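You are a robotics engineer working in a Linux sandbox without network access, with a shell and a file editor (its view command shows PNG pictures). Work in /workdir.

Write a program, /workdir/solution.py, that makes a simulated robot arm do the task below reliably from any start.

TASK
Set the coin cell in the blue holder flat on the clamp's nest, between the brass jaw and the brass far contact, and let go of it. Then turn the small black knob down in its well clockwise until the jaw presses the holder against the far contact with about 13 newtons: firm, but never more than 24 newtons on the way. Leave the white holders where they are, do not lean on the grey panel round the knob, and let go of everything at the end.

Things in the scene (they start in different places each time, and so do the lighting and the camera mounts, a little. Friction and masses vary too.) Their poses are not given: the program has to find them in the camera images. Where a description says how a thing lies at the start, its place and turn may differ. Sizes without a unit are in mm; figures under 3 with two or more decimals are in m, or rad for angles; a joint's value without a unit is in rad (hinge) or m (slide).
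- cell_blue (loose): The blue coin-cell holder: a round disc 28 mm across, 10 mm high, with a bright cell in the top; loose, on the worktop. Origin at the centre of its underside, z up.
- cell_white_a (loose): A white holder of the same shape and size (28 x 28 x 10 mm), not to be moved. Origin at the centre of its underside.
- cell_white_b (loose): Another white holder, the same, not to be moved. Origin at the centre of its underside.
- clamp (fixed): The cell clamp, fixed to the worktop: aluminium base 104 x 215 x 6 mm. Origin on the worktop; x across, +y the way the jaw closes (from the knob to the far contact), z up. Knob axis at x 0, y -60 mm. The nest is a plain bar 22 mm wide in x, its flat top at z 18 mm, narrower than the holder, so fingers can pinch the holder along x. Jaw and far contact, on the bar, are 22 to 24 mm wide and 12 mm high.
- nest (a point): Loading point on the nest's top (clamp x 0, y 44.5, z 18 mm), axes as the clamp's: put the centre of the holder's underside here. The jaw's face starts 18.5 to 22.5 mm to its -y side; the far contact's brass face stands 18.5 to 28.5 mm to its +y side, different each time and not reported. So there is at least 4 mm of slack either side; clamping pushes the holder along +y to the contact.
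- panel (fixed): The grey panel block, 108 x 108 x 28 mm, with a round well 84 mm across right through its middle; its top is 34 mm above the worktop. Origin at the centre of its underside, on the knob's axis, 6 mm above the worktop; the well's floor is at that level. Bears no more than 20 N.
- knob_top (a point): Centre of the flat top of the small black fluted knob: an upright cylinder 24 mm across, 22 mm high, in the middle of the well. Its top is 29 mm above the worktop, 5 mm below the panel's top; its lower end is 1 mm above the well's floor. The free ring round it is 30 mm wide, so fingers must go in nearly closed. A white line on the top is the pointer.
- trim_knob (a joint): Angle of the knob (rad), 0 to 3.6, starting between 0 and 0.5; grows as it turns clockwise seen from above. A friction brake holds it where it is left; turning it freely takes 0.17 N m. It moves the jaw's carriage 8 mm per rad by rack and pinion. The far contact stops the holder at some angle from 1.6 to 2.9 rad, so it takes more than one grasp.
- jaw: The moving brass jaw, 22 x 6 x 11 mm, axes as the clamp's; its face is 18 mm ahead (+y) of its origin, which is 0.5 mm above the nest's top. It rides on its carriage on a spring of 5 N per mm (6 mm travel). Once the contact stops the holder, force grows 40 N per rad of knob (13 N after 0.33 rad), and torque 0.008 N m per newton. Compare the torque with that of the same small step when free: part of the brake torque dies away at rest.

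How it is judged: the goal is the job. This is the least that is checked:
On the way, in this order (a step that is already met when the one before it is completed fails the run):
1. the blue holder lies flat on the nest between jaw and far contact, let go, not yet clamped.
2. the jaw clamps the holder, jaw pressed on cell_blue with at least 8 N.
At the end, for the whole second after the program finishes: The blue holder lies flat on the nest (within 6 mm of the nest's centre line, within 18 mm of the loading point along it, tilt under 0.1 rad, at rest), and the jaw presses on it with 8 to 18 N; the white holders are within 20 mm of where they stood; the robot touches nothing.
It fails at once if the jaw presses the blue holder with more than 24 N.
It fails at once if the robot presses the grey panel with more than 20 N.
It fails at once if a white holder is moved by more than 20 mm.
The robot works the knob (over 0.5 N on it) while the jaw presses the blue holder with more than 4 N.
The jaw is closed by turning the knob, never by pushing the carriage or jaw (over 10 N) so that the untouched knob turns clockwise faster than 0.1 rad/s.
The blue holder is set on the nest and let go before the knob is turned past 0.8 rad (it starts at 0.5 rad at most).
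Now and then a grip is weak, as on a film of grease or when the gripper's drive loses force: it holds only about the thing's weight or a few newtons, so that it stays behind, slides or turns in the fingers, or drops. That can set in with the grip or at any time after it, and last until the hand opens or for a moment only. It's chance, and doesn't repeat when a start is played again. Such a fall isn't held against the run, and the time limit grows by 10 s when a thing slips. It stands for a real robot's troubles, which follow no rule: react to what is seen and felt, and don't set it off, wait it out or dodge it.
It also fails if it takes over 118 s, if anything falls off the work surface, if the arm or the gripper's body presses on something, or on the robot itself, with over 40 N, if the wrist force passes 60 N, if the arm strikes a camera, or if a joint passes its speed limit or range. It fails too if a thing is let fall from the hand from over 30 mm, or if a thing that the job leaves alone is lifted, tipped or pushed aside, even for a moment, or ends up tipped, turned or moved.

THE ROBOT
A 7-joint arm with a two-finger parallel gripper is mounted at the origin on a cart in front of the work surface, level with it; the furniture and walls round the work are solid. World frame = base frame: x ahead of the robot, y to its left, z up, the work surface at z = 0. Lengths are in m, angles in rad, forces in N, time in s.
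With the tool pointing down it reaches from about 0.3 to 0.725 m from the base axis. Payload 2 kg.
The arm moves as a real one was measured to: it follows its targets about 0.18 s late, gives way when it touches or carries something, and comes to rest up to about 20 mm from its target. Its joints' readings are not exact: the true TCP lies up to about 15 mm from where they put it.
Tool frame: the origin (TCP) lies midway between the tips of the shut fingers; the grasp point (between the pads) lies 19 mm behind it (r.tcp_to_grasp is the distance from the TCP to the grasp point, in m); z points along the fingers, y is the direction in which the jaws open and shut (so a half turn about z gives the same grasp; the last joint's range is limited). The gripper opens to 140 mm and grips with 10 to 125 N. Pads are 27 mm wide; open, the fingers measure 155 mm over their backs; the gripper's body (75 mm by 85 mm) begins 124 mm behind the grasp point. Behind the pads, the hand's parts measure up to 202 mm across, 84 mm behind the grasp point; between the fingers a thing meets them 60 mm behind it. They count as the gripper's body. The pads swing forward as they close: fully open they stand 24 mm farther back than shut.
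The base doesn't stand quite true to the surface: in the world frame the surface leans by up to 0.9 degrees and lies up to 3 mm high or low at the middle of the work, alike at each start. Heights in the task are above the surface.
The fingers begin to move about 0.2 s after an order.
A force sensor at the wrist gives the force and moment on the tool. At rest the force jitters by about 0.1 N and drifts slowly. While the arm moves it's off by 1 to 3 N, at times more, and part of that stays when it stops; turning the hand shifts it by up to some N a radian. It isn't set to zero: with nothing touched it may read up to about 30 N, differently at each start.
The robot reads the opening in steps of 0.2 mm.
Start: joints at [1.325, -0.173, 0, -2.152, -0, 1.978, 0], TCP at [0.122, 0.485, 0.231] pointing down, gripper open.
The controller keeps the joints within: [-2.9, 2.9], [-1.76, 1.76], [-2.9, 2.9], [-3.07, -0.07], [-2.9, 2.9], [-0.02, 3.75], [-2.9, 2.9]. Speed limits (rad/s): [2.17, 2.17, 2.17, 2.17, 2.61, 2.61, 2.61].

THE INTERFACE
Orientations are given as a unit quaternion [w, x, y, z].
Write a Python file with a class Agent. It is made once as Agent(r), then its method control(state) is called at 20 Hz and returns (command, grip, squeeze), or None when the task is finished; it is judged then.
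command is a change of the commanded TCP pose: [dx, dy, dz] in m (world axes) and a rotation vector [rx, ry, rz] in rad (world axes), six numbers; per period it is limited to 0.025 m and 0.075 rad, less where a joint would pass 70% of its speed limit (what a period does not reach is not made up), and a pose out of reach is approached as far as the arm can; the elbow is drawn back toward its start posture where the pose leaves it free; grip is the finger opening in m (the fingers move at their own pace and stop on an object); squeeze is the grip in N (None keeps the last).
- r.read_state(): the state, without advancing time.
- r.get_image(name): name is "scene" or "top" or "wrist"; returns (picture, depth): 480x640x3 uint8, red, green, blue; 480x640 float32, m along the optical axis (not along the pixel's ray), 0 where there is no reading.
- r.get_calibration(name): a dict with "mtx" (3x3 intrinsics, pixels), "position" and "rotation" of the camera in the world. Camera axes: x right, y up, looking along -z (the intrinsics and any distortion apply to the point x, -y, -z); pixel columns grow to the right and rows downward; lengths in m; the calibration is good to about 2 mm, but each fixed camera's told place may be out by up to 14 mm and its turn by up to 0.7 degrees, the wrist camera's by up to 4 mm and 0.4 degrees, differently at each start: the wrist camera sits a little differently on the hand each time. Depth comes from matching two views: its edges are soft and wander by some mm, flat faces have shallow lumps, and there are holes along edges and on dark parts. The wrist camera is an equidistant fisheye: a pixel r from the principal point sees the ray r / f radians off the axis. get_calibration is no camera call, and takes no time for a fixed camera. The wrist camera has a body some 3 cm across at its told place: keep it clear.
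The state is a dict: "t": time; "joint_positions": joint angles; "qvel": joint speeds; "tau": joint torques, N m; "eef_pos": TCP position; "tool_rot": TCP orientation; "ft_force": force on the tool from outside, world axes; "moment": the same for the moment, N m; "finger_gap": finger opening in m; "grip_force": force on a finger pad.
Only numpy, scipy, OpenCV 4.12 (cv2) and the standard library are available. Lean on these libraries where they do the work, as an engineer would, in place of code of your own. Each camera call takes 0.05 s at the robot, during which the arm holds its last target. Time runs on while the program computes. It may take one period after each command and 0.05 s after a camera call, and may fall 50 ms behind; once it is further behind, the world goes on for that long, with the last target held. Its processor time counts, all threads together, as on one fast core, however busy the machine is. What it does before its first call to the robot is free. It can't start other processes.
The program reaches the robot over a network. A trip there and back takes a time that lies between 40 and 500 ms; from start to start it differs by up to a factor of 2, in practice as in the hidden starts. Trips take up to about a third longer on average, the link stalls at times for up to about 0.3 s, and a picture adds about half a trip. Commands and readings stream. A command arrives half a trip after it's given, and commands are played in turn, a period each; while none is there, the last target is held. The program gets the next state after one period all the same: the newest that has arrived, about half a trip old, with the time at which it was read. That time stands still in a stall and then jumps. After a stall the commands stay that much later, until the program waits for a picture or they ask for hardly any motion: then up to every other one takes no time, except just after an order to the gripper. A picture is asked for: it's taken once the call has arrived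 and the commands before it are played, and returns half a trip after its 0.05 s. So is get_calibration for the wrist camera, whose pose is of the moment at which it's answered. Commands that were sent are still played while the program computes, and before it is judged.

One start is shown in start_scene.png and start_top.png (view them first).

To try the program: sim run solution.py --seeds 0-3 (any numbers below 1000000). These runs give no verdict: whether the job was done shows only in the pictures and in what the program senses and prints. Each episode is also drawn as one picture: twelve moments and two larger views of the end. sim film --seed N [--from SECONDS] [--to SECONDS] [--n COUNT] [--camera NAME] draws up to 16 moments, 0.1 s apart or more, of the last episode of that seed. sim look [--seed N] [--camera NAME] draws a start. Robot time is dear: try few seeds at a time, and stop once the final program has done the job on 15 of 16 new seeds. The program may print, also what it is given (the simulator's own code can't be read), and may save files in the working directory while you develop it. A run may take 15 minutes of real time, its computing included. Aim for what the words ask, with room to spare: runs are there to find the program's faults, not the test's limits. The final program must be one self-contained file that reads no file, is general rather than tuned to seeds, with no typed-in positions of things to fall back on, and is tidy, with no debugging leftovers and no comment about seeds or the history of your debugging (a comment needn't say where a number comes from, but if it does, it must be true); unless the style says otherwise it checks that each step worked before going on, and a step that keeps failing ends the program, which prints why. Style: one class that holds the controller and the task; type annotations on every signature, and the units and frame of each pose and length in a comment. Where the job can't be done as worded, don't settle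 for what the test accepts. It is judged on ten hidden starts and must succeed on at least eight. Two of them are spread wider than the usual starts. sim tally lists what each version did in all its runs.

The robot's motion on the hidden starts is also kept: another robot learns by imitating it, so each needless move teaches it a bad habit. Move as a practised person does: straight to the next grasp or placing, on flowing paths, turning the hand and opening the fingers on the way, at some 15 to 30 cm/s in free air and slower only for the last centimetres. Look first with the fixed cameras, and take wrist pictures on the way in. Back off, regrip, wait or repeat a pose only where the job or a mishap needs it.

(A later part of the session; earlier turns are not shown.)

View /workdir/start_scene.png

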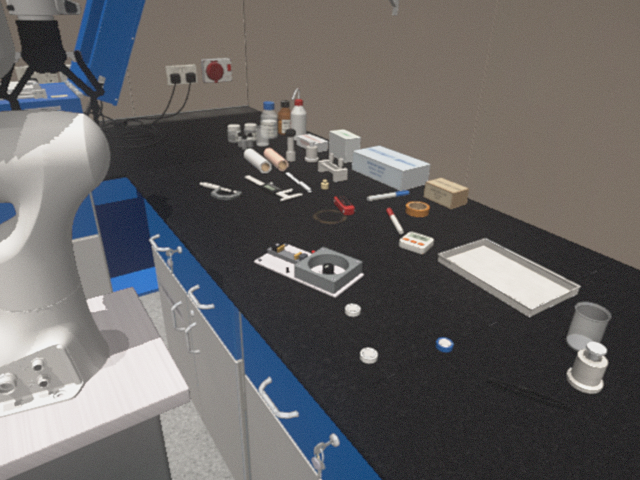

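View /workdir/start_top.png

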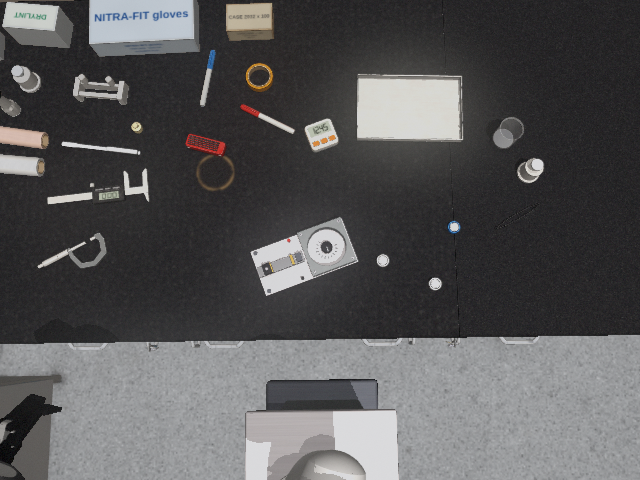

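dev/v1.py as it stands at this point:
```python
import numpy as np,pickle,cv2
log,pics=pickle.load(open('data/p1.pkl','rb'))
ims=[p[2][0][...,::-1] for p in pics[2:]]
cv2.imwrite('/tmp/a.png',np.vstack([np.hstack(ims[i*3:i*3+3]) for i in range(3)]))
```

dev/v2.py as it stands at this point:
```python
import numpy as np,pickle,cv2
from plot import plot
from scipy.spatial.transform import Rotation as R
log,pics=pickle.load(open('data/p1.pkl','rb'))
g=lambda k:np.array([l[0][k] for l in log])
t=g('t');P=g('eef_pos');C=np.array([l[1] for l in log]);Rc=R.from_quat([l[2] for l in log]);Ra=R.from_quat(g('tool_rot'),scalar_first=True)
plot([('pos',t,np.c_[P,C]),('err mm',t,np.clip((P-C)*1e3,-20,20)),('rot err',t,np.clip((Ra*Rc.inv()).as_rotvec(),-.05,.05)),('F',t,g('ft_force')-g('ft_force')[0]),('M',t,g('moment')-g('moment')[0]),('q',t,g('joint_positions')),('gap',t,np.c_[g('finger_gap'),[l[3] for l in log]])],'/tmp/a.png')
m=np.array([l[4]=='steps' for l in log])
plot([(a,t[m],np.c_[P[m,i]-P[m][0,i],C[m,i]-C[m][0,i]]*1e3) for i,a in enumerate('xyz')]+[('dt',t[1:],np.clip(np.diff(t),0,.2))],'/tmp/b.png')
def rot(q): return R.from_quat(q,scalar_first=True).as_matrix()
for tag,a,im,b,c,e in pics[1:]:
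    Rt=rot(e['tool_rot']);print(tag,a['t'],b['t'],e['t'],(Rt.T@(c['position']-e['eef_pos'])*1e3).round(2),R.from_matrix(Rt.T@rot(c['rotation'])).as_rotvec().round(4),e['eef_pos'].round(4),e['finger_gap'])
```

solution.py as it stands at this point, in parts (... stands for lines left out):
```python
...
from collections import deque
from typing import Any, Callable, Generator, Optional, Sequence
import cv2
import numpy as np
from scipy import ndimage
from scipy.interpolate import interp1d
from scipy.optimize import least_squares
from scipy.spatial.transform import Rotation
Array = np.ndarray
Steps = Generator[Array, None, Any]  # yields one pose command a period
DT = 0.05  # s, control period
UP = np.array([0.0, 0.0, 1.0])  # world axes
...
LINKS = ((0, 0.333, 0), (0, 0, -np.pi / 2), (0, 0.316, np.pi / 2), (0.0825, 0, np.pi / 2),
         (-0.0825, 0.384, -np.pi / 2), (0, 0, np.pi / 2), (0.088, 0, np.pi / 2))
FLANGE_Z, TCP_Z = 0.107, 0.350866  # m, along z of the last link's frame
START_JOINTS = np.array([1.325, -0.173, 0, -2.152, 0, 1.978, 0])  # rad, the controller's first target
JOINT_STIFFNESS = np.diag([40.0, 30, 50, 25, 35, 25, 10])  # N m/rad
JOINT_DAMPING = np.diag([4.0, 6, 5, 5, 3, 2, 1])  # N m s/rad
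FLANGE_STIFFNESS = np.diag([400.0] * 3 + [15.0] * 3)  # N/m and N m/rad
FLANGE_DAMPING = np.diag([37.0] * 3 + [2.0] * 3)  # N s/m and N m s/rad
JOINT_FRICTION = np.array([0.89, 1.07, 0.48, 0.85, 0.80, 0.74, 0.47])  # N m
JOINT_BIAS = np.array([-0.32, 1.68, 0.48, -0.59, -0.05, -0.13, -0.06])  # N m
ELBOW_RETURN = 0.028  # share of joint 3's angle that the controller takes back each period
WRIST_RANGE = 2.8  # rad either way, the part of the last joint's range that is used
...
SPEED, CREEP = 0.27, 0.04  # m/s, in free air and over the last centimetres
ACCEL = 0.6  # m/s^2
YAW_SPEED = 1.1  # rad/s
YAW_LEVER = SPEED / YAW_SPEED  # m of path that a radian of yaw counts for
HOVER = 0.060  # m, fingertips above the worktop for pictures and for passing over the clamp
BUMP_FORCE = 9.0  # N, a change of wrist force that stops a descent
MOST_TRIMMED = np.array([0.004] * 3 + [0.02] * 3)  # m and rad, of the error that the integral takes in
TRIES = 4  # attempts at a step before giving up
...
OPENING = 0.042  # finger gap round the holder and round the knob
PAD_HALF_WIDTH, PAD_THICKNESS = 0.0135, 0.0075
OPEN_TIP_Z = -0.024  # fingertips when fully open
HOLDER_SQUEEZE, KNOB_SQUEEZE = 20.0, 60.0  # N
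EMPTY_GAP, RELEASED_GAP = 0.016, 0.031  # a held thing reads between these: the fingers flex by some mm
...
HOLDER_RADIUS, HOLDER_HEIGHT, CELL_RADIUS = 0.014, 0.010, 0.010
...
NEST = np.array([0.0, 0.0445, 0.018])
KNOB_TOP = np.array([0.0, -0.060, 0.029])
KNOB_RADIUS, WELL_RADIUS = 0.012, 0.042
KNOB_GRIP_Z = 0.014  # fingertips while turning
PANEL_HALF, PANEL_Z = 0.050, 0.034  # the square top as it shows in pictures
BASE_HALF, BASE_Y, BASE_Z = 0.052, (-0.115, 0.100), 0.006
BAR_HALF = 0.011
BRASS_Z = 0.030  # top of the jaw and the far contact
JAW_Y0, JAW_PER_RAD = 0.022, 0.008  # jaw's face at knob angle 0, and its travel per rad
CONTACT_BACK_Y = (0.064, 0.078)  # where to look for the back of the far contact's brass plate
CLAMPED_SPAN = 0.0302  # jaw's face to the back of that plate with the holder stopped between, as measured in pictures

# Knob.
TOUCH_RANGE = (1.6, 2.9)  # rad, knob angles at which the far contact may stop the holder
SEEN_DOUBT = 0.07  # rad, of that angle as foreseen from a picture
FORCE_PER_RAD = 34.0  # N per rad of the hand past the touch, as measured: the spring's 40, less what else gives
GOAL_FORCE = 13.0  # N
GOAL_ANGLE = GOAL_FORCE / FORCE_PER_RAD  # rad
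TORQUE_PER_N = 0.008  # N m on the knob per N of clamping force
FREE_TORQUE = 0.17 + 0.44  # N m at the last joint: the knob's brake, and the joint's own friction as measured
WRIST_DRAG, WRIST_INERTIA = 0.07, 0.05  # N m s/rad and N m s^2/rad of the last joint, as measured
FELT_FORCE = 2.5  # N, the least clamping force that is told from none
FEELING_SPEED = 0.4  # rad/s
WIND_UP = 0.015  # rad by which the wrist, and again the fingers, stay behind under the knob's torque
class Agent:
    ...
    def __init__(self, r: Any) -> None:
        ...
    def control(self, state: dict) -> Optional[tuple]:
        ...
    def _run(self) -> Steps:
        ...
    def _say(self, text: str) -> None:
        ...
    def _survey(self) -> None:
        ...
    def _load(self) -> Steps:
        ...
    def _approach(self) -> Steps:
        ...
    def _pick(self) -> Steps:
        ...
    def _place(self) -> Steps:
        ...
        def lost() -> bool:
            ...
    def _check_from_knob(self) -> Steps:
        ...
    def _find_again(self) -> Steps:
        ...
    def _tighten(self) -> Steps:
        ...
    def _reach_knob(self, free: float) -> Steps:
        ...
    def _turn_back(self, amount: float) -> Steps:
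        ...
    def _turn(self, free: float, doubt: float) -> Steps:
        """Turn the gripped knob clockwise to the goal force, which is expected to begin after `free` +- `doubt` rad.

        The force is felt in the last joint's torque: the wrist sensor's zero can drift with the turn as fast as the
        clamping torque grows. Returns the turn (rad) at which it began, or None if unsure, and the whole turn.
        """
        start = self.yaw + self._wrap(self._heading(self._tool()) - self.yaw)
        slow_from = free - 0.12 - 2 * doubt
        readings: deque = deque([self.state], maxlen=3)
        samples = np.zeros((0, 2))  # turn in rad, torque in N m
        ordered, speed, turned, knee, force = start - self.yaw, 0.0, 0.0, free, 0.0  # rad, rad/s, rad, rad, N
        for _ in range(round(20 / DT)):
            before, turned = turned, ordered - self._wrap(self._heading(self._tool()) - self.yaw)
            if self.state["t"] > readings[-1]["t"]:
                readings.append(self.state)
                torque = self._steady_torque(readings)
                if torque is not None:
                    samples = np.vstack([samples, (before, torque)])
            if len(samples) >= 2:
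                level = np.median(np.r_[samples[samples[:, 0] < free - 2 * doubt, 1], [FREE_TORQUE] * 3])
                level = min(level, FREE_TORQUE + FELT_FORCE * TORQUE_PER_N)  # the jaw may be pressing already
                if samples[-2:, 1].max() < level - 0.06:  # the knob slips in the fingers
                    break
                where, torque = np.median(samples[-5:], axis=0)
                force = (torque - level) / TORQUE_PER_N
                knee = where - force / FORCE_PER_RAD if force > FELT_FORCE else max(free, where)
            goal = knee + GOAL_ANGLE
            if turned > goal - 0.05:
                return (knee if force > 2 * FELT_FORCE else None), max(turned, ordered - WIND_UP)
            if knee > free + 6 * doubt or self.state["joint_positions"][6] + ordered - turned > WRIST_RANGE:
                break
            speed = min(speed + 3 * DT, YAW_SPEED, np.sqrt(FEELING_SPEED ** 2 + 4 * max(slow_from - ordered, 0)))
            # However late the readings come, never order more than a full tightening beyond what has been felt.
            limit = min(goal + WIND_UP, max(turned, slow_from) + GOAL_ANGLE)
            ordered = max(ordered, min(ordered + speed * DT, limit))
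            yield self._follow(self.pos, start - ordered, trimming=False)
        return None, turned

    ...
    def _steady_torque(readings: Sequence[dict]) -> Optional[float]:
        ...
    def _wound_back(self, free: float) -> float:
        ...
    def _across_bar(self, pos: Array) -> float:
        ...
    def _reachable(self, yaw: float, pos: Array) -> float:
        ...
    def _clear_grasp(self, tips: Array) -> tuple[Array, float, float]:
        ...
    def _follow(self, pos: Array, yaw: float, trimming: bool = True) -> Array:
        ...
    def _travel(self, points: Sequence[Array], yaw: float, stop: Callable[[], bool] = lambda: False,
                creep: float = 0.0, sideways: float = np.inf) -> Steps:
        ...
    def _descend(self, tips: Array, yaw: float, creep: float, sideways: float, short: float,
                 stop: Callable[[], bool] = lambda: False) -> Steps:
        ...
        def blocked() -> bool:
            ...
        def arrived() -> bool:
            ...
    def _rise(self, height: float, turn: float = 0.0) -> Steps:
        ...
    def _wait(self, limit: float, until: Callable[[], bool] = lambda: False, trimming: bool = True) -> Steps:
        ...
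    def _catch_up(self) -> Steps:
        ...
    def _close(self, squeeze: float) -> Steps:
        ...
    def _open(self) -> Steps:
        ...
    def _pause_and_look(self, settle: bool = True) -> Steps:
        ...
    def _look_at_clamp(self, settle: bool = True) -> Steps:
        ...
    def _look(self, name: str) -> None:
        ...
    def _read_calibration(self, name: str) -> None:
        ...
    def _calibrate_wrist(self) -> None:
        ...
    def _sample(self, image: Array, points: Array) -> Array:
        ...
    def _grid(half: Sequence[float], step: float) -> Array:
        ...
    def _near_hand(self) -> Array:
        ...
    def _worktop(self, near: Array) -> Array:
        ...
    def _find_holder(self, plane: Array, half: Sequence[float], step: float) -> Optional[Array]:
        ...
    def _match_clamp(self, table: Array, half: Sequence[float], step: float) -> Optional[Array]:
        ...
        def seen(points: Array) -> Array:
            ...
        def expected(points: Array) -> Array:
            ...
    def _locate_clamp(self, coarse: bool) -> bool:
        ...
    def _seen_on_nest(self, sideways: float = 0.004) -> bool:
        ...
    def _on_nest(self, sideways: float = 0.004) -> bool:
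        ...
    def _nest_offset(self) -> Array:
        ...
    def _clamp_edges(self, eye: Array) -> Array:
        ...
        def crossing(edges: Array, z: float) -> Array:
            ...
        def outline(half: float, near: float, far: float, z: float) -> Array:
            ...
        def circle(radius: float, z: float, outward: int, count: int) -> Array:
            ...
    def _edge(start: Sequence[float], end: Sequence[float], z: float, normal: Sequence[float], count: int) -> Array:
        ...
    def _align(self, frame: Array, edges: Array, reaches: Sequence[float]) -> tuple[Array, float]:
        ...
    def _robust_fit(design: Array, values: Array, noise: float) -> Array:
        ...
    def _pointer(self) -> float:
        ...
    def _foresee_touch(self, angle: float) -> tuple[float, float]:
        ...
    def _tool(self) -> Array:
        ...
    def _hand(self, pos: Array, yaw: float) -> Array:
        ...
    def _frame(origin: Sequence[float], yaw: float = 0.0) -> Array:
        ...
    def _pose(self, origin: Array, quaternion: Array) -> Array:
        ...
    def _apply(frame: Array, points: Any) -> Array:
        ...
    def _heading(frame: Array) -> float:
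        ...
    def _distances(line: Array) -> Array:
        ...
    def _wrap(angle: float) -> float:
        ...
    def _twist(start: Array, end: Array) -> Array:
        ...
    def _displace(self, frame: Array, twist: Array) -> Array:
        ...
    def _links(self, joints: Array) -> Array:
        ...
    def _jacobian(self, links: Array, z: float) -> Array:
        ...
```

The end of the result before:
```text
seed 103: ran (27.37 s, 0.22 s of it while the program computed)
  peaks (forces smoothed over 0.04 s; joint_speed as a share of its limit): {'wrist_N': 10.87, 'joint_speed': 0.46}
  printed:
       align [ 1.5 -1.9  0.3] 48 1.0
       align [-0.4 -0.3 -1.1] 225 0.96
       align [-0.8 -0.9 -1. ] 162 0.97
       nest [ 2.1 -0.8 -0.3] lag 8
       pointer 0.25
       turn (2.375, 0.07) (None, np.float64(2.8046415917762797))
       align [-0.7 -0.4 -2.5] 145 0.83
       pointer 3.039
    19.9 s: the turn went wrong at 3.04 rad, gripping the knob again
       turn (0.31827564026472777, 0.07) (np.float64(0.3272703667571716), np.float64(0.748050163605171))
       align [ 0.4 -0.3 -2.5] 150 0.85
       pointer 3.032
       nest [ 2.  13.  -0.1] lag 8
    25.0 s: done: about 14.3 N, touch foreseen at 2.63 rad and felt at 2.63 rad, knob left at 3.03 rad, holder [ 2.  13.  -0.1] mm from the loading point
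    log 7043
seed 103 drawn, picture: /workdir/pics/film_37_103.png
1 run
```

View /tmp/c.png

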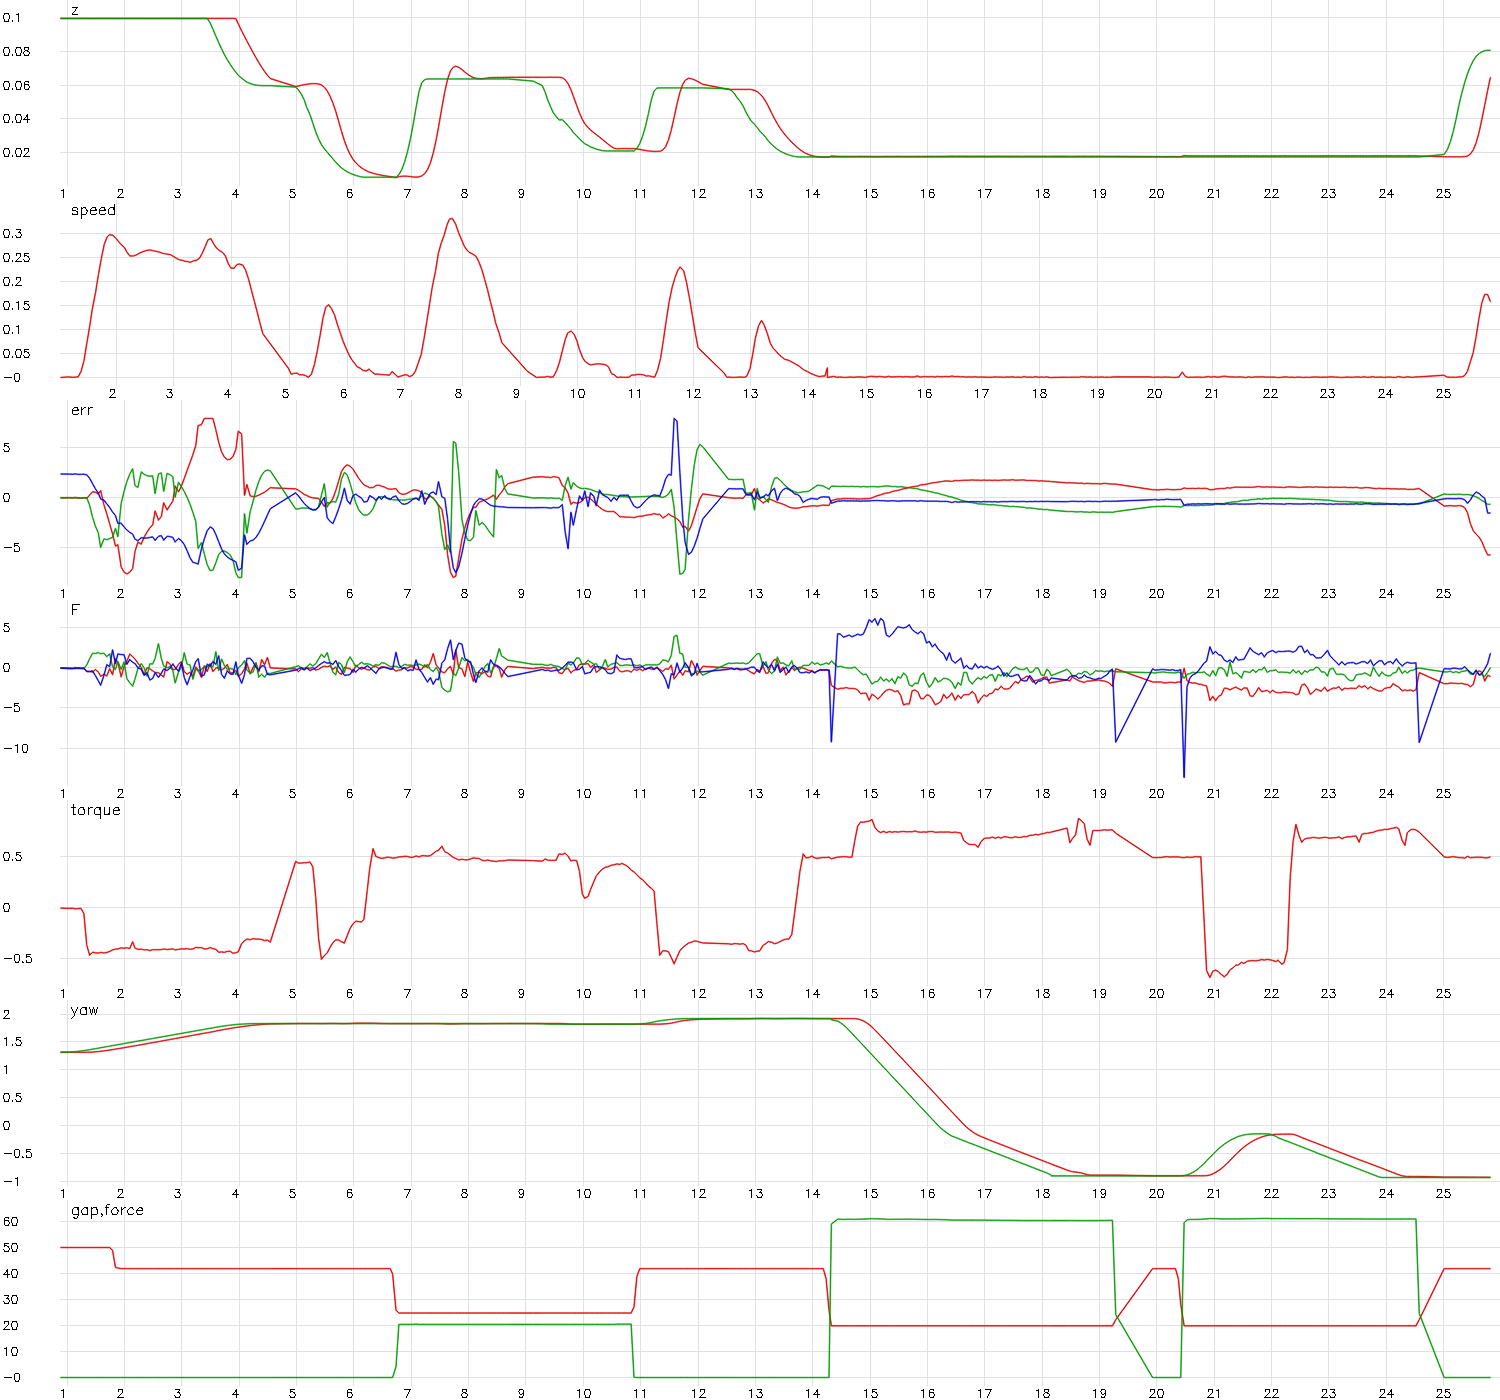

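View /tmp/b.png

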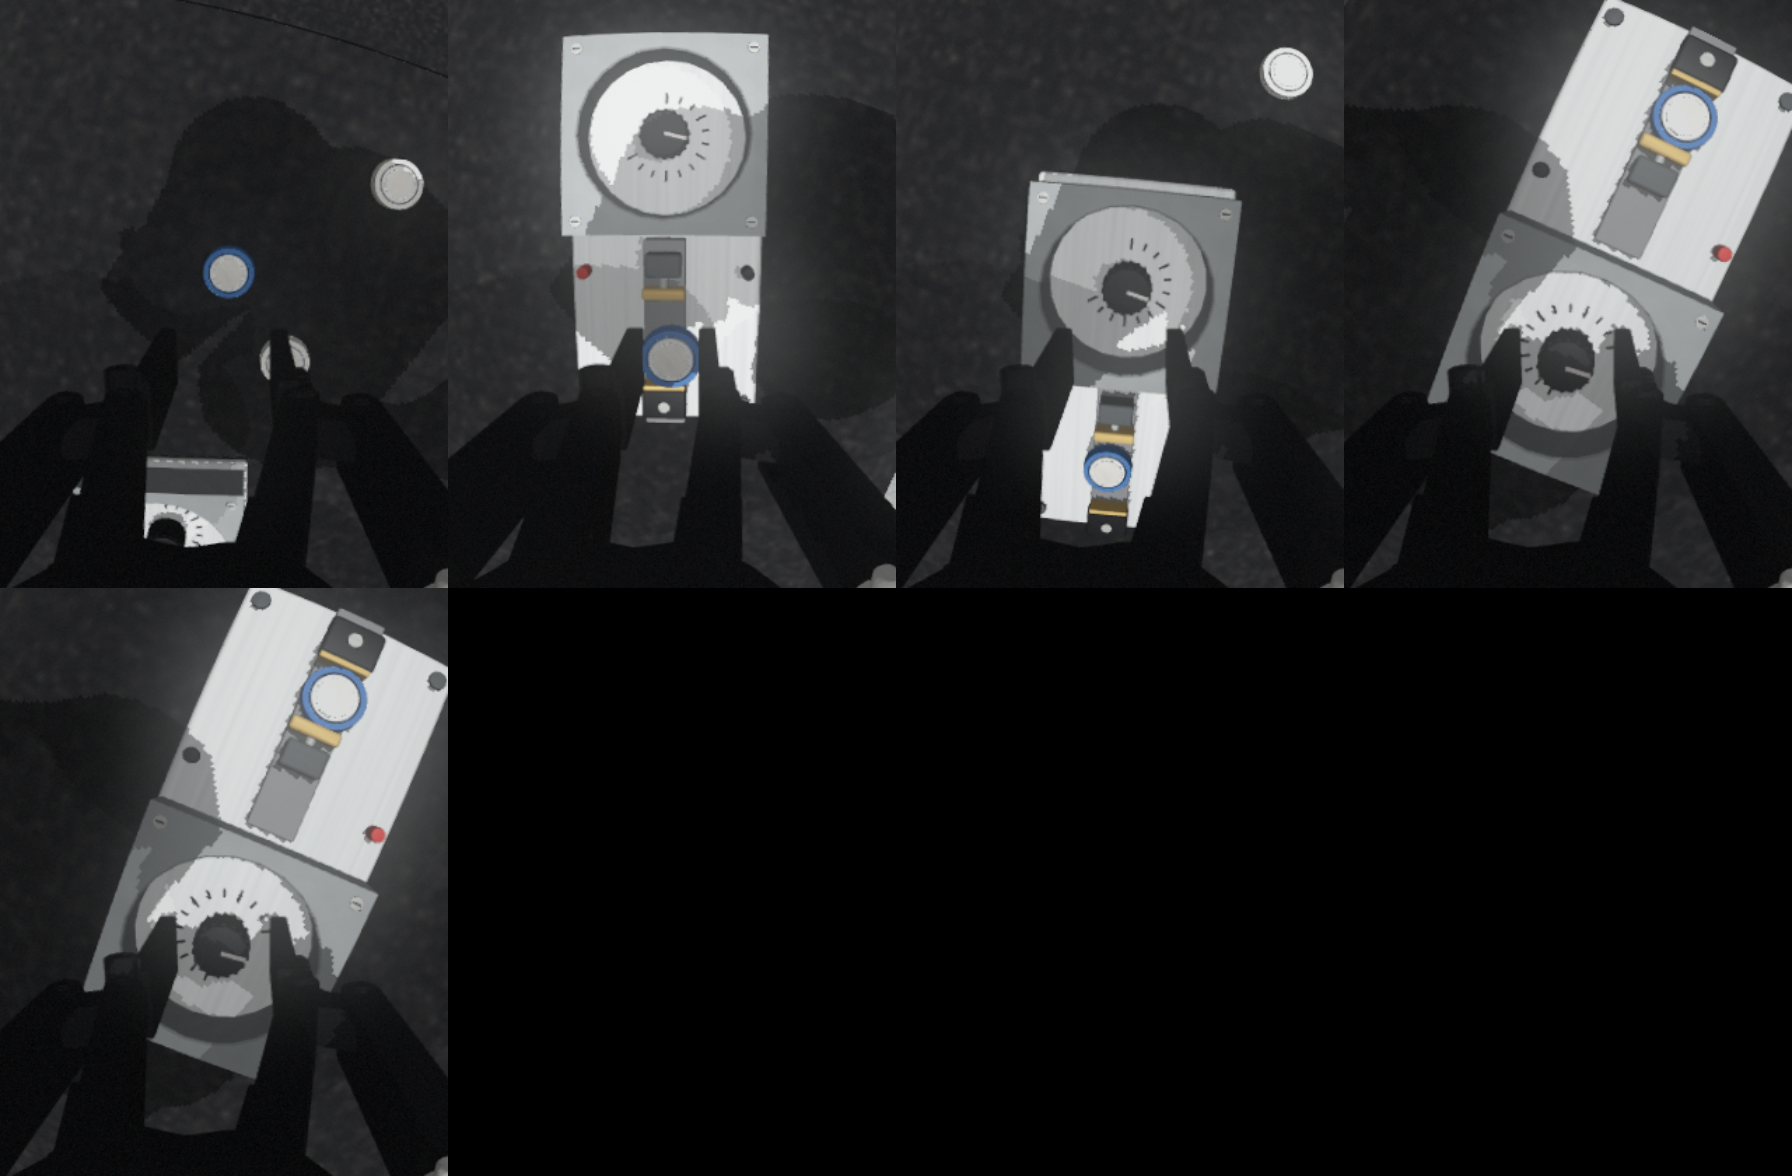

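```bash
cd /workdir; python3 - <<'E'
import sys,pickle,numpy as np
from solution import *
L,P=pickle.load(open('data/r_7043.pkl','rb'));T=[l for l in L if '_tighten' in l['tag'] and 14.3<l['st']['t']<19.1];rd=deque([T[0]['st']],3);q0=T[0]['st']['joint_positions'][6]
for l in T:
    st=l['st'];x=None
    if st['t']>rd[-1]['t']: rd.append(st);x=Agent._steady_torque(rd)
    if st['t']>16.8: print('%.3f ord %.3f q %.3f v %.3f tau %.3f'%(st['t'],T[0]['yaw']-l['yaw'],st['joint_positions'][6]-q0,st['qvel'][6],st['tau'][6]),x and round((x-.61)/.008,1),l['tag'][-14:])
E
```

```text
16.825 ord 2.261 q 2.059 v 0.612 tau 0.564 None en/_turn/_turn
16.875 ord 2.281 q 2.087 v 0.502 tau 0.541 None en/_turn/_turn
16.925 ord 2.301 q 2.111 v 0.435 tau 0.592 None en/_turn/_turn
16.975 ord 2.321 q 2.132 v 0.415 tau 0.624 None en/_turn/_turn
17.025 ord 2.341 q 2.152 v 0.411 tau 0.629 -0.3 en/_turn/_turn
17.075 ord 2.361 q 2.173 v 0.404 tau 0.630 -0.6 en/_turn/_turn
17.125 ord 2.381 q 2.193 v 0.404 tau 0.638 -0.6 en/_turn/_turn
17.175 ord 2.401 q 2.213 v 0.402 tau 0.628 0.1 en/_turn/_turn
17.225 ord 2.421 q 2.233 v 0.401 tau 0.638 -1.1 en/_turn/_turn
17.275 ord 2.441 q 2.253 v 0.401 tau 0.629 0.0 en/_turn/_turn
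17.325 ord 2.461 q 2.273 v 0.400 tau 0.642 -1.1 en/_turn/_turn
17.375 ord 2.481 q 2.293 v 0.401 tau 0.639 0.5 en/_turn/_turn
17.425 ord 2.501 q 2.313 v 0.400 tau 0.633 0.1 en/_turn/_turn
17.475 ord 2.521 q 2.333 v 0.402 tau 0.633 -0.7 en/_turn/_turn
17.525 ord 2.541 q 2.353 v 0.400 tau 0.642 -0.6 en/_turn/_turn
17.575 ord 2.561 q 2.373 v 0.401 tau 0.635 0.5 en/_turn/_turn
17.625 ord 2.581 q 2.393 v 0.406 tau 0.636 -0.7 en/_turn/_turn
17.675 ord 2.601 q 2.413 v 0.400 tau 0.645 -0.3 en/_turn/_turn
17.725 ord 2.621 q 2.433 v 0.402 tau 0.643 1.1 en/_turn/_turn
17.775 ord 2.641 q 2.453 v 0.399 tau 0.655 0.7 en/_turn/_turn
17.825 ord 2.661 q 2.473 v 0.398 tau 0.656 2.5 en/_turn/_turn
17.875 ord 2.681 q 2.493 v 0.402 tau 0.665 2.1 en/_turn/_turn
17.925 ord 2.701 q 2.513 v 0.397 tau 0.660 3.4 en/_turn/_turn
17.975 ord 2.721 q 2.533 v 0.399 tau 0.670 2.9 en/_turn/_turn
18.025 ord 2.741 q 2.553 v 0.397 tau 0.674 4.0 en/_turn/_turn
18.075 ord 2.761 q 2.573 v 0.397 tau 0.684 4.7 en/_turn/_turn
18.117 ord 2.781 q 2.589 v 0.397 tau 0.684 5.8 en/_turn/_turn
18.150 ord 2.801 q 2.603 v 0.398 tau 0.688 5.6 en/_turn/_turn
18.150 ord 2.812 q 2.603 v 0.398 tau 0.688 None en/_turn/_turn
18.150 ord 2.812 q 2.603 v 0.398 tau 0.688 None en/_turn/_turn
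18.150 ord 2.812 q 2.603 v 0.398 tau 0.688 None en/_turn/_turn
18.150 ord 2.812 q 2.603 v 0.398 tau 0.688 None en/_turn/_turn
18.425 ord 2.812 q 2.712 v 0.399 tau 0.726 None en/_turn/_turn
18.475 ord 2.812 q 2.729 v 0.284 tau 0.584 None en/_turn/_turn
18.517 ord 2.812 q 2.739 v 0.186 tau 0.621 None en/_turn/_turn
18.575 ord 2.812 q 2.747 v 0.099 tau 0.662 None en/_turn/_turn
18.625 ord 2.812 q 2.753 v 0.170 tau 0.821 None en/_open/_wait
18.675 ord 2.812 q 2.764 v 0.259 tau 0.800 None en/_open/_wait
18.725 ord 2.812 q 2.779 v 0.318 tau 0.769 None en/_open/_wait
18.775 ord 2.812 q 2.793 v 0.240 tau 0.620 None en/_open/_wait
18.825 ord 2.812 q 2.801 v 0.065 tau 0.558 None en/_open/_wait
18.875 ord 2.812 q 2.802 v 0.004 tau 0.703 None en/_open/_wait
18.925 ord 2.812 q 2.802 v -0.000 tau 0.703 None en/_open/_wait
18.975 ord 2.812 q 2.802 v 0.003 tau 0.703 None en/_open/_wait
19.017 ord 2.812 q 2.802 v -0.001 tau 0.704 None en/_open/_wait
19.075 ord 2.812 q 2.802 v 0.001 tau 0.710 None en/_open/_wait
```

```bash
cd /workdir; python3 - <<'E'
s=open('solution.py').read()
def rep(a,b):
    global s
    assert a in s,a
    s=s.replace(a,b)
rep('''                return (knee if force > 2 * FELT_FORCE else None), max''','''                sure = force > FELT_FORCE * (1 if abs(knee - free) < 2 * doubt else 2)  # a surprise needs more proof
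                return (knee if sure else None), max''')
rep("(0.064, 0.078)","(0.063, 0.080)")
open('solution.py','w').write(s)
E
awk 'length>120' solution.py; sim run solution.py --seeds 108-115 | grep -v drawn
```

```text
seed 108: ran (22.02 s, 0.42 s of it while the program computed)
  peaks (forces smoothed over 0.04 s; joint_speed as a share of its limit): {'wrist_N': 7.85, 'joint_speed': 0.41}
  printed:
    19.7 s: done: about 14.1 N, touch foreseen at 2.29 rad and felt at 2.36 rad, knob left at 2.69 rad, holder [ 1.  10.8 -0.1] mm from the loading point
seed 109: ran (20.39 s, 0.48 s of it while the program computed)
  peaks (forces smoothed over 0.04 s; joint_speed as a share of its limit): {'wrist_N': 6.69, 'joint_speed': 0.41}
  printed:
    18.1 s: done: about 13.2 N, touch foreseen at 2.46 rad and felt at 2.46 rad, knob left at 2.82 rad, holder [ 0.4 11.2 -0.1] mm from the loading point
seed 110: ran (22.7 s, 0.37 s of it while the program computed)
  peaks (forces smoothed over 0.04 s; joint_speed as a share of its limit): {'wrist_N': 10.09, 'joint_speed': 0.42}
  printed:
    20.4 s: done: about 13.5 N, touch foreseen at 1.85 rad and felt at 1.85 rad, knob left at 2.24 rad, holder [ 1.2  6.2 -0.1] mm from the loading point
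seed 111: ran (20.96 s, 0.42 s of it while the program computed)
  peaks (forces smoothed over 0.04 s; joint_speed as a share of its limit): {'wrist_N': 11.9, 'joint_speed': 0.42}
  printed:
    18.6 s: done: about 13.0 N, touch foreseen at 2.10 rad and felt at 2.11 rad, knob left at 2.48 rad, holder [ 1.7  8.4 -0.2] mm from the loading point
seed 112: ran (21.4 s, 0.36 s of it while the program computed)
  peaks (forces smoothed over 0.04 s; joint_speed as a share of its limit): {'wrist_N': 11.21, 'joint_speed': 0.42}
  printed:
    19.0 s: done: about 13.9 N, touch foreseen at 2.18 rad and felt at 2.16 rad, knob left at 2.56 rad, holder [ 1.   9.  -0.1] mm from the loading point
seed 113: ran (20.03 s, 0.33 s of it while the program computed)
  peaks (forces smoothed over 0.04 s; joint_speed as a share of its limit): {'wrist_N': 9.28, 'joint_speed': 0.41}
  printed:
    17.7 s: done: about 13.4 N, touch foreseen at 1.82 rad and felt at 1.81 rad, knob left at 2.19 rad, holder [ 0.9  5.5 -0.3] mm from the loading point
seed 114: ran (22.11 s, 0.32 s of it while the program computed)
  peaks (forces smoothed over 0.04 s; joint_speed as a share of its limit): {'wrist_N': 11.57, 'joint_speed': 0.42}
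  printed:
    19.8 s: done: about 13.0 N, touch foreseen at 2.89 rad and felt at 2.93 rad, knob left at 3.31 rad, holder [-0.4 14.3 -0.3] mm from the loading point
seed 115: ran (21.86 s, 0.3 s of it while the program computed)
  peaks (forces smoothed over 0.04 s; joint_speed as a share of its limit): {'wrist_N': 11.04, 'joint_speed': 0.42}
  printed:
    19.6 s: done: about 13.0 N, touch foreseen at 2.08 rad and felt at 2.05 rad, knob left at 2.43 rad, holder [ 2.3  8.1 -0.2] mm from the loading point
8 run
```

```bash
cd /workdir; sim run solution.py --seeds 116,119,122,123,126,132,134,139 | tee /tmp/o | grep -v drawn; python3 - <<'E'
import cv2,glob,numpy as np,os
t=[]
for s in [108,109,110,111,112,113,114,115,116,119,122,123,126,132,134,139]:
    f=max(glob.glob(f'pics/film_*_{s}.png'),key=os.path.getmtime);im=cv2.imread(f)
    c=cv2.resize(im[730:960,150:450],None,fx=1.5,fy=1.5,interpolation=cv2.INTER_CUBIC);cv2.putText(c,str(s),(5,20),0,.7,(0,255,255),2);t.append(c)
cv2.imwrite('/tmp/a.png',np.vstack([np.hstack(t[i:i+4]) for i in range(0,16,4)]))
t=[]
for s in (113,123,134,139):
    f=max(glob.glob(f'pics/film_*_{s}.png'),key=os.path.getmtime);im=cv2.imread(f)
    t.append(np.hstack([cv2.resize(cv2.imread(f'pics/look_{s-90}.png'),(600,450))[120:330],im[675:1125,600:][120:330]]))
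cv2.imwrite('/tmp/b.png',np.vstack(t))
E
```

View /tmp/a.png

View /tmp/b.png

```text
seed 116: ran (21.26 s, 0.39 s of it while the program computed)
  peaks (forces smoothed over 0.04 s; joint_speed as a share of its limit): {'wrist_N': 9.34, 'joint_speed': 0.45}
  printed:
    18.9 s: done: about 13.9 N, touch foreseen at 2.20 rad and felt at 2.16 rad, knob left at 2.56 rad, holder [ 1.8  8.9 -0.2] mm from the loading point
seed 119: ran (23.87 s, 0.46 s of it while the program computed)
  peaks (forces smoothed over 0.04 s; joint_speed as a share of its limit): {'wrist_N': 15.92, 'joint_speed': 0.47}
  printed:
    21.6 s: done: about 13.0 N, touch foreseen at 2.46 rad and felt at 2.53 rad, knob left at 2.87 rad, holder [-0.2 10.8 -0.3] mm from the loading point
seed 122: ran (22.37 s, 0.37 s of it while the program computed)
  peaks (forces smoothed over 0.04 s; joint_speed as a share of its limit): {'wrist_N': 8.83, 'joint_speed': 0.42}
  printed:
    20.1 s: done: about 14.2 N, touch foreseen at 2.91 rad and felt at 2.90 rad, knob left at 3.30 rad, holder [ 2.8 14.8 -0.3] mm from the loading point
seed 123: ran (22.35 s, 0.42 s of it while the program computed)
  peaks (forces smoothed over 0.04 s; joint_speed as a share of its limit): {'wrist_N': 4.91, 'joint_speed': 0.41}
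  printed:
    20.0 s: done: about 13.6 N, touch foreseen at 2.74 rad and felt at 2.78 rad, knob left at 3.14 rad, holder [ 0.9 14.1 -0.2] mm from the loading point
seed 126: ran (23.7 s, 0.22 s of it while the program computed)
  peaks (forces smoothed over 0.04 s; joint_speed as a share of its limit): {'wrist_N': 10.58, 'joint_speed': 0.44}
  printed:
    21.4 s: done: about 14.4 N, touch foreseen at 2.41 rad and felt at 2.40 rad, knob left at 2.80 rad, holder [ 3.3 11.4 -0.1] mm from the loading point
seed 132: ran (21.67 s, 0.34 s of it while the program computed)
  peaks (forces smoothed over 0.04 s; joint_speed as a share of its limit): {'wrist_N': 12.32, 'joint_speed': 0.47}
  printed:
    19.4 s: done: about 13.7 N, touch foreseen at 2.98 rad and felt at 2.96 rad, knob left at 3.35 rad, holder [ 0.5 14.9 -0.2] mm from the loading point
seed 134: ran (20.22 s, 0.28 s of it while the program computed)
  peaks (forces smoothed over 0.04 s; joint_speed as a share of its limit): {'wrist_N': 11.33, 'joint_speed': 0.44}
  printed:
    17.9 s: done: about 13.2 N, touch foreseen at 2.01 rad and felt at 2.03 rad, knob left at 2.42 rad, holder [ 0.4  7.3 -0.2] mm from the loading point
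seed 139: ran (23.0 s, 0.36 s of it while the program computed)
  peaks (forces smoothed over 0.04 s; joint_speed as a share of its limit): {'wrist_N': 11.16, 'joint_speed': 0.42}
  printed:
    20.6 s: done: about 13.2 N, touch foreseen at 2.88 rad and felt at 2.90 rad, knob left at 3.26 rad, holder [ 1.9 14.  -0.5] mm from the loading point
8 run
```

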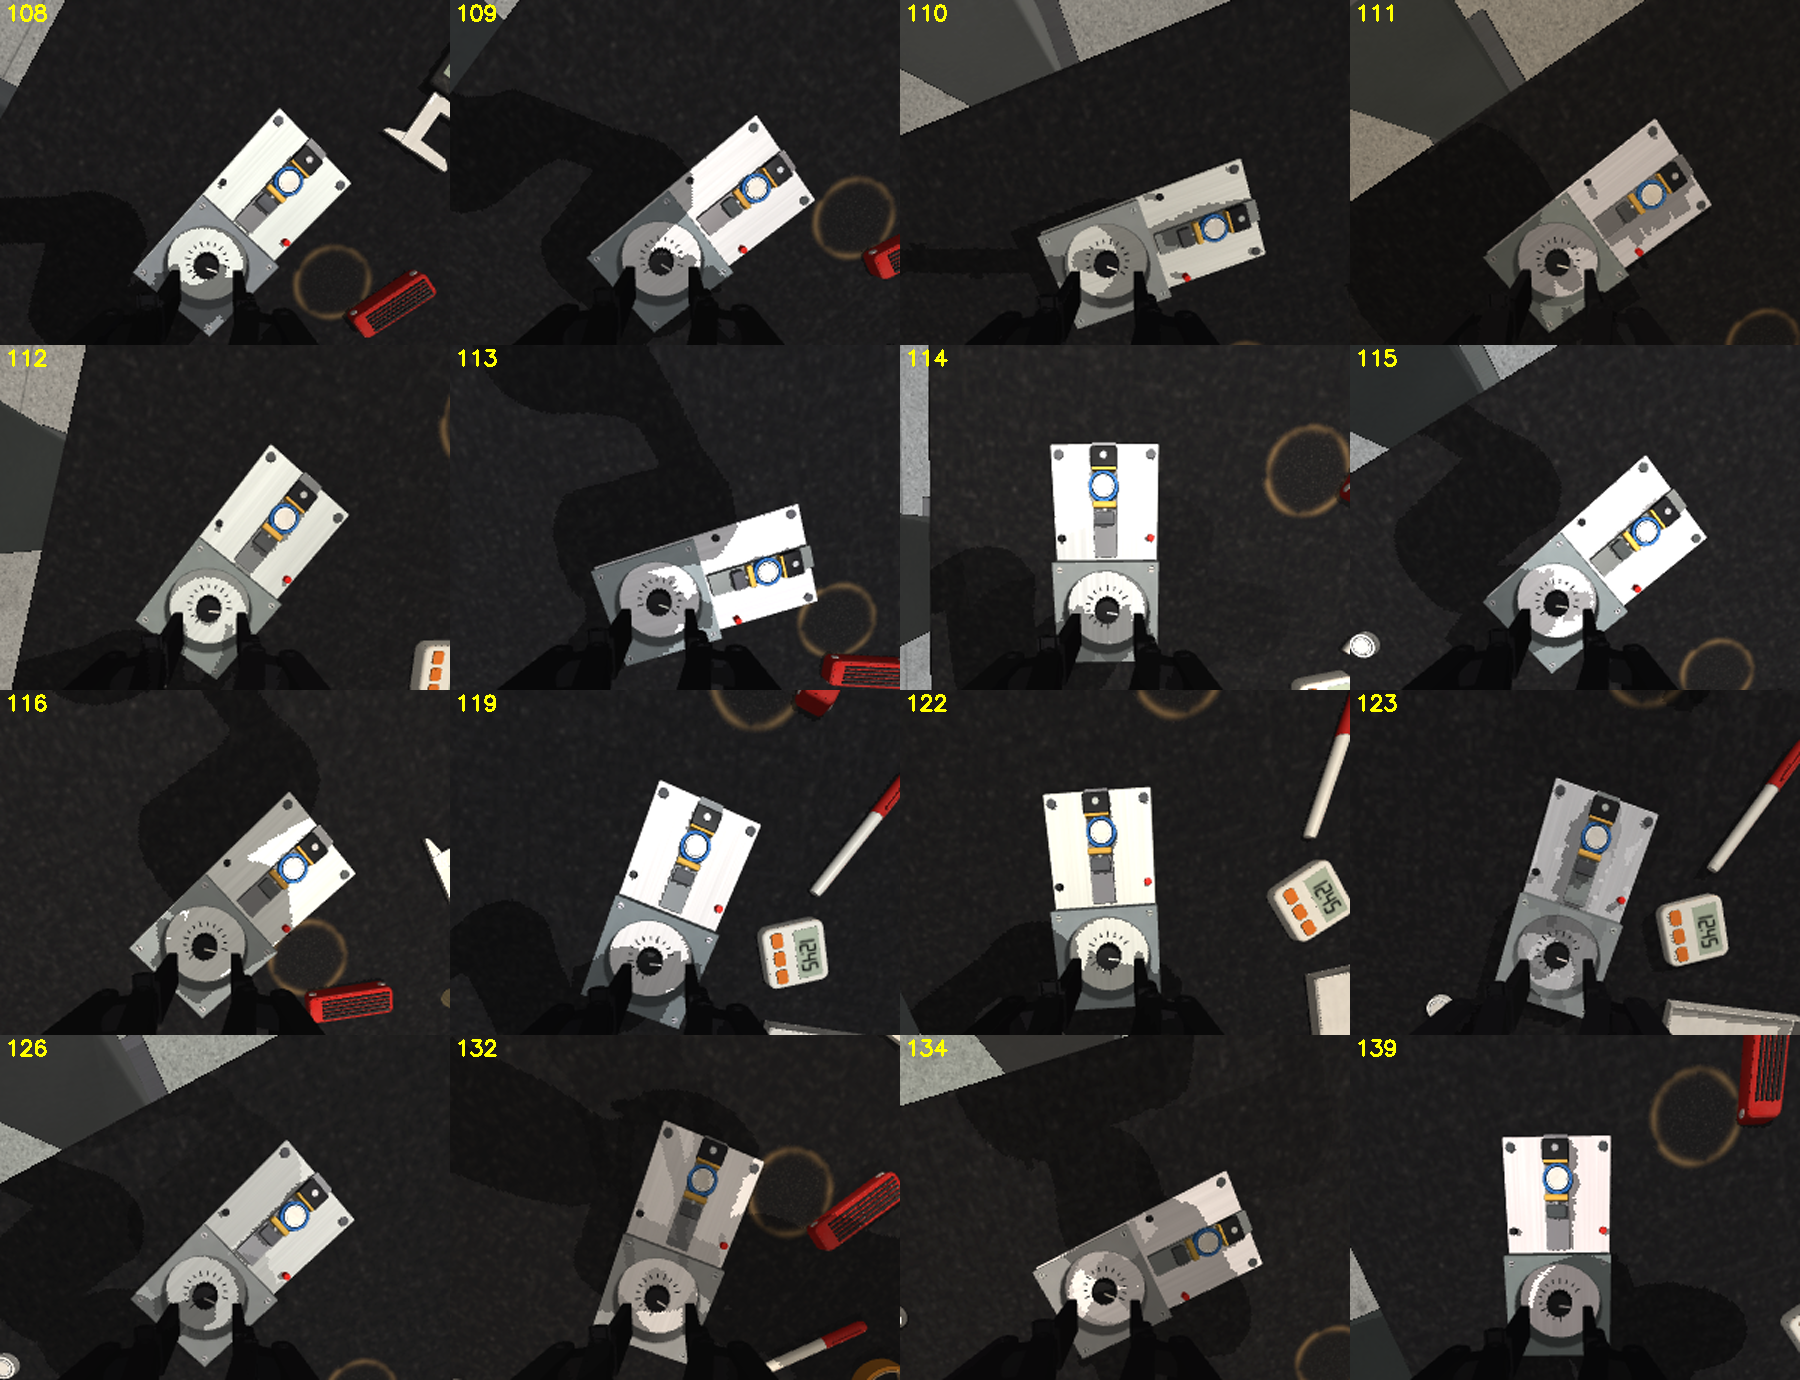

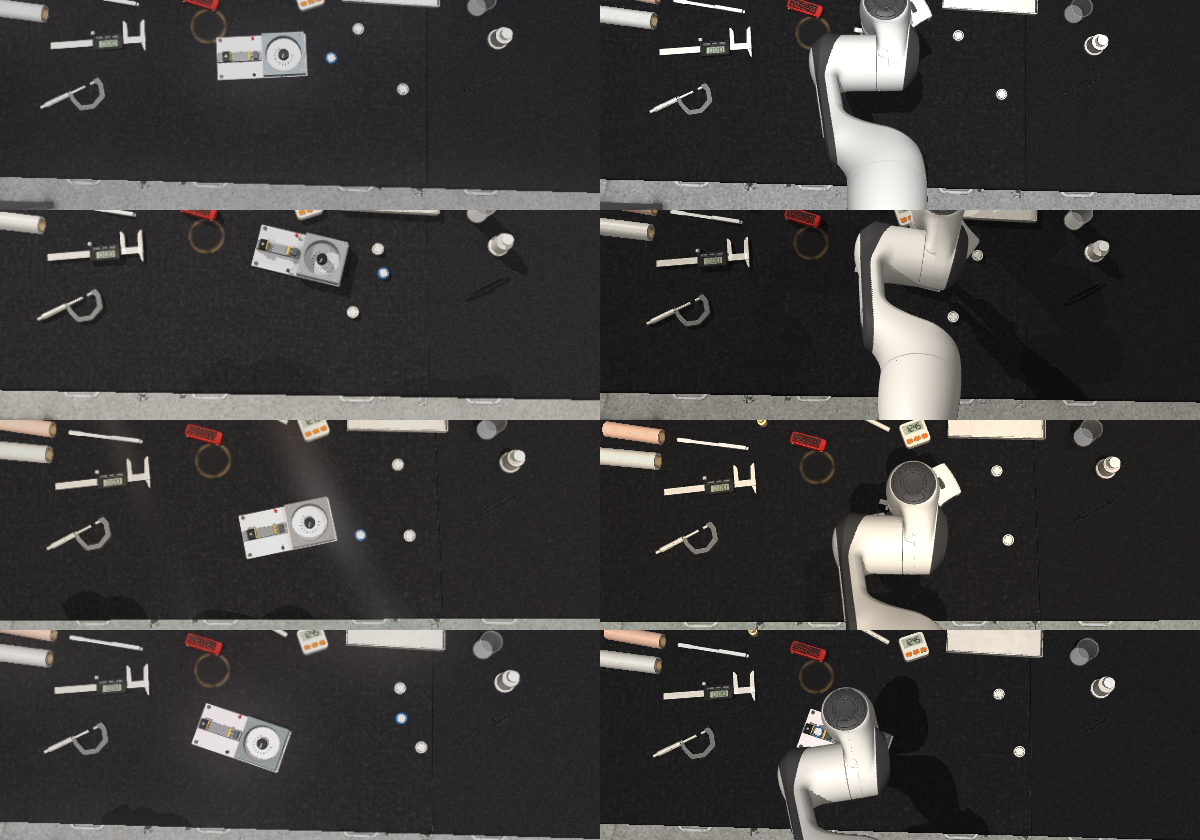

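```bash
cd /workdir; sim tally solution.py; grep -n -i -E "seed|debug|open\(.*['\"]|pickle" solution.py; python3 - <<'E'
import ast,re
s=open('solution.py').read();t=ast.parse(s)
print([f.name for f in ast.walk(t) if isinstance(f,ast.FunctionDef) and (f.returns is None or any(a.annotation is None and a.arg!='self' for a in f.args.args))])
print([n for n in set(re.findall(r'\b[A-Z][A-Z_0-9]{2,}\b|\b_[a-z_]+',s)) if len(re.findall(r'\b'+n+r'\b',s))<2], sum(isinstance(n,ast.ClassDef) for n in ast.walk(t)))
E
```

```text
versions 1-3: 6 runs
version 4, dev/dbg.py: 1 runs, on seeds 0; peak wrist force 8 N, highest fall 0 mm, largest shift of a thing to be left alone 0 mm
version 5, dev/dbg.py: 4 runs, on seeds 1-4; peak wrist force 12 N, highest fall 0 mm, largest shift of a thing to be left alone 0 mm
version 6, dev/dbg.py: 1 runs, on seeds 3; peak wrist force 4 N, highest fall 0 mm, largest shift of a thing to be left alone 0 mm
version 7, dev/dbg.py: 8 runs, on seeds 5-12; peak wrist force 14 N, highest fall 0 mm, largest shift of a thing to be left alone 0 mm
version 8, dev/dbg.py: 4 runs, on seeds 5-6,10,12; peak wrist force 11 N, highest fall 0 mm, largest shift of a thing to be left alone 0 mm
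version 9, dev/f6.py: 1 runs, on seeds 6; peak wrist force 9 N, highest fall 0 mm, largest shift of a thing to be left alone 0 mm
version 10, dev/f10.py: 1 runs, on seeds 10; peak wrist force 11 N, highest fall 0 mm, largest shift of a thing to be left alone 0 mm
version 11, dev/f12.py: 1 runs, on seeds 12; peak wrist force 32 N, highest fall 17 mm, largest shift of a thing to be left alone 0 mm
version 12, dev/f8.py: 1 runs, on seeds 8; peak wrist force 14 N, highest fall 25 mm, largest shift of a thing to be left alone 0 mm
version 13, solution.py: 8 runs, on seeds 100-107; peak wrist force 12 N, highest fall 0 mm, largest shift of a thing to be left alone 0 mm
version 14, dev/dbg.py: 1 runs, on seeds 103; peak wrist force 11 N, highest fall 0 mm, largest shift of a thing to be left alone 0 mm
version 15, solution.py as it stands: 16 runs, on seeds 108-116,119,122-123,126,132,134,139; peak wrist force 16 N, highest fall 0 mm, largest shift of a thing to be left alone 0 mm
[]
['INTER_LINEAR', '__init__', 'TM_CCORR', 'MORPH_TOPHAT'] 1
```

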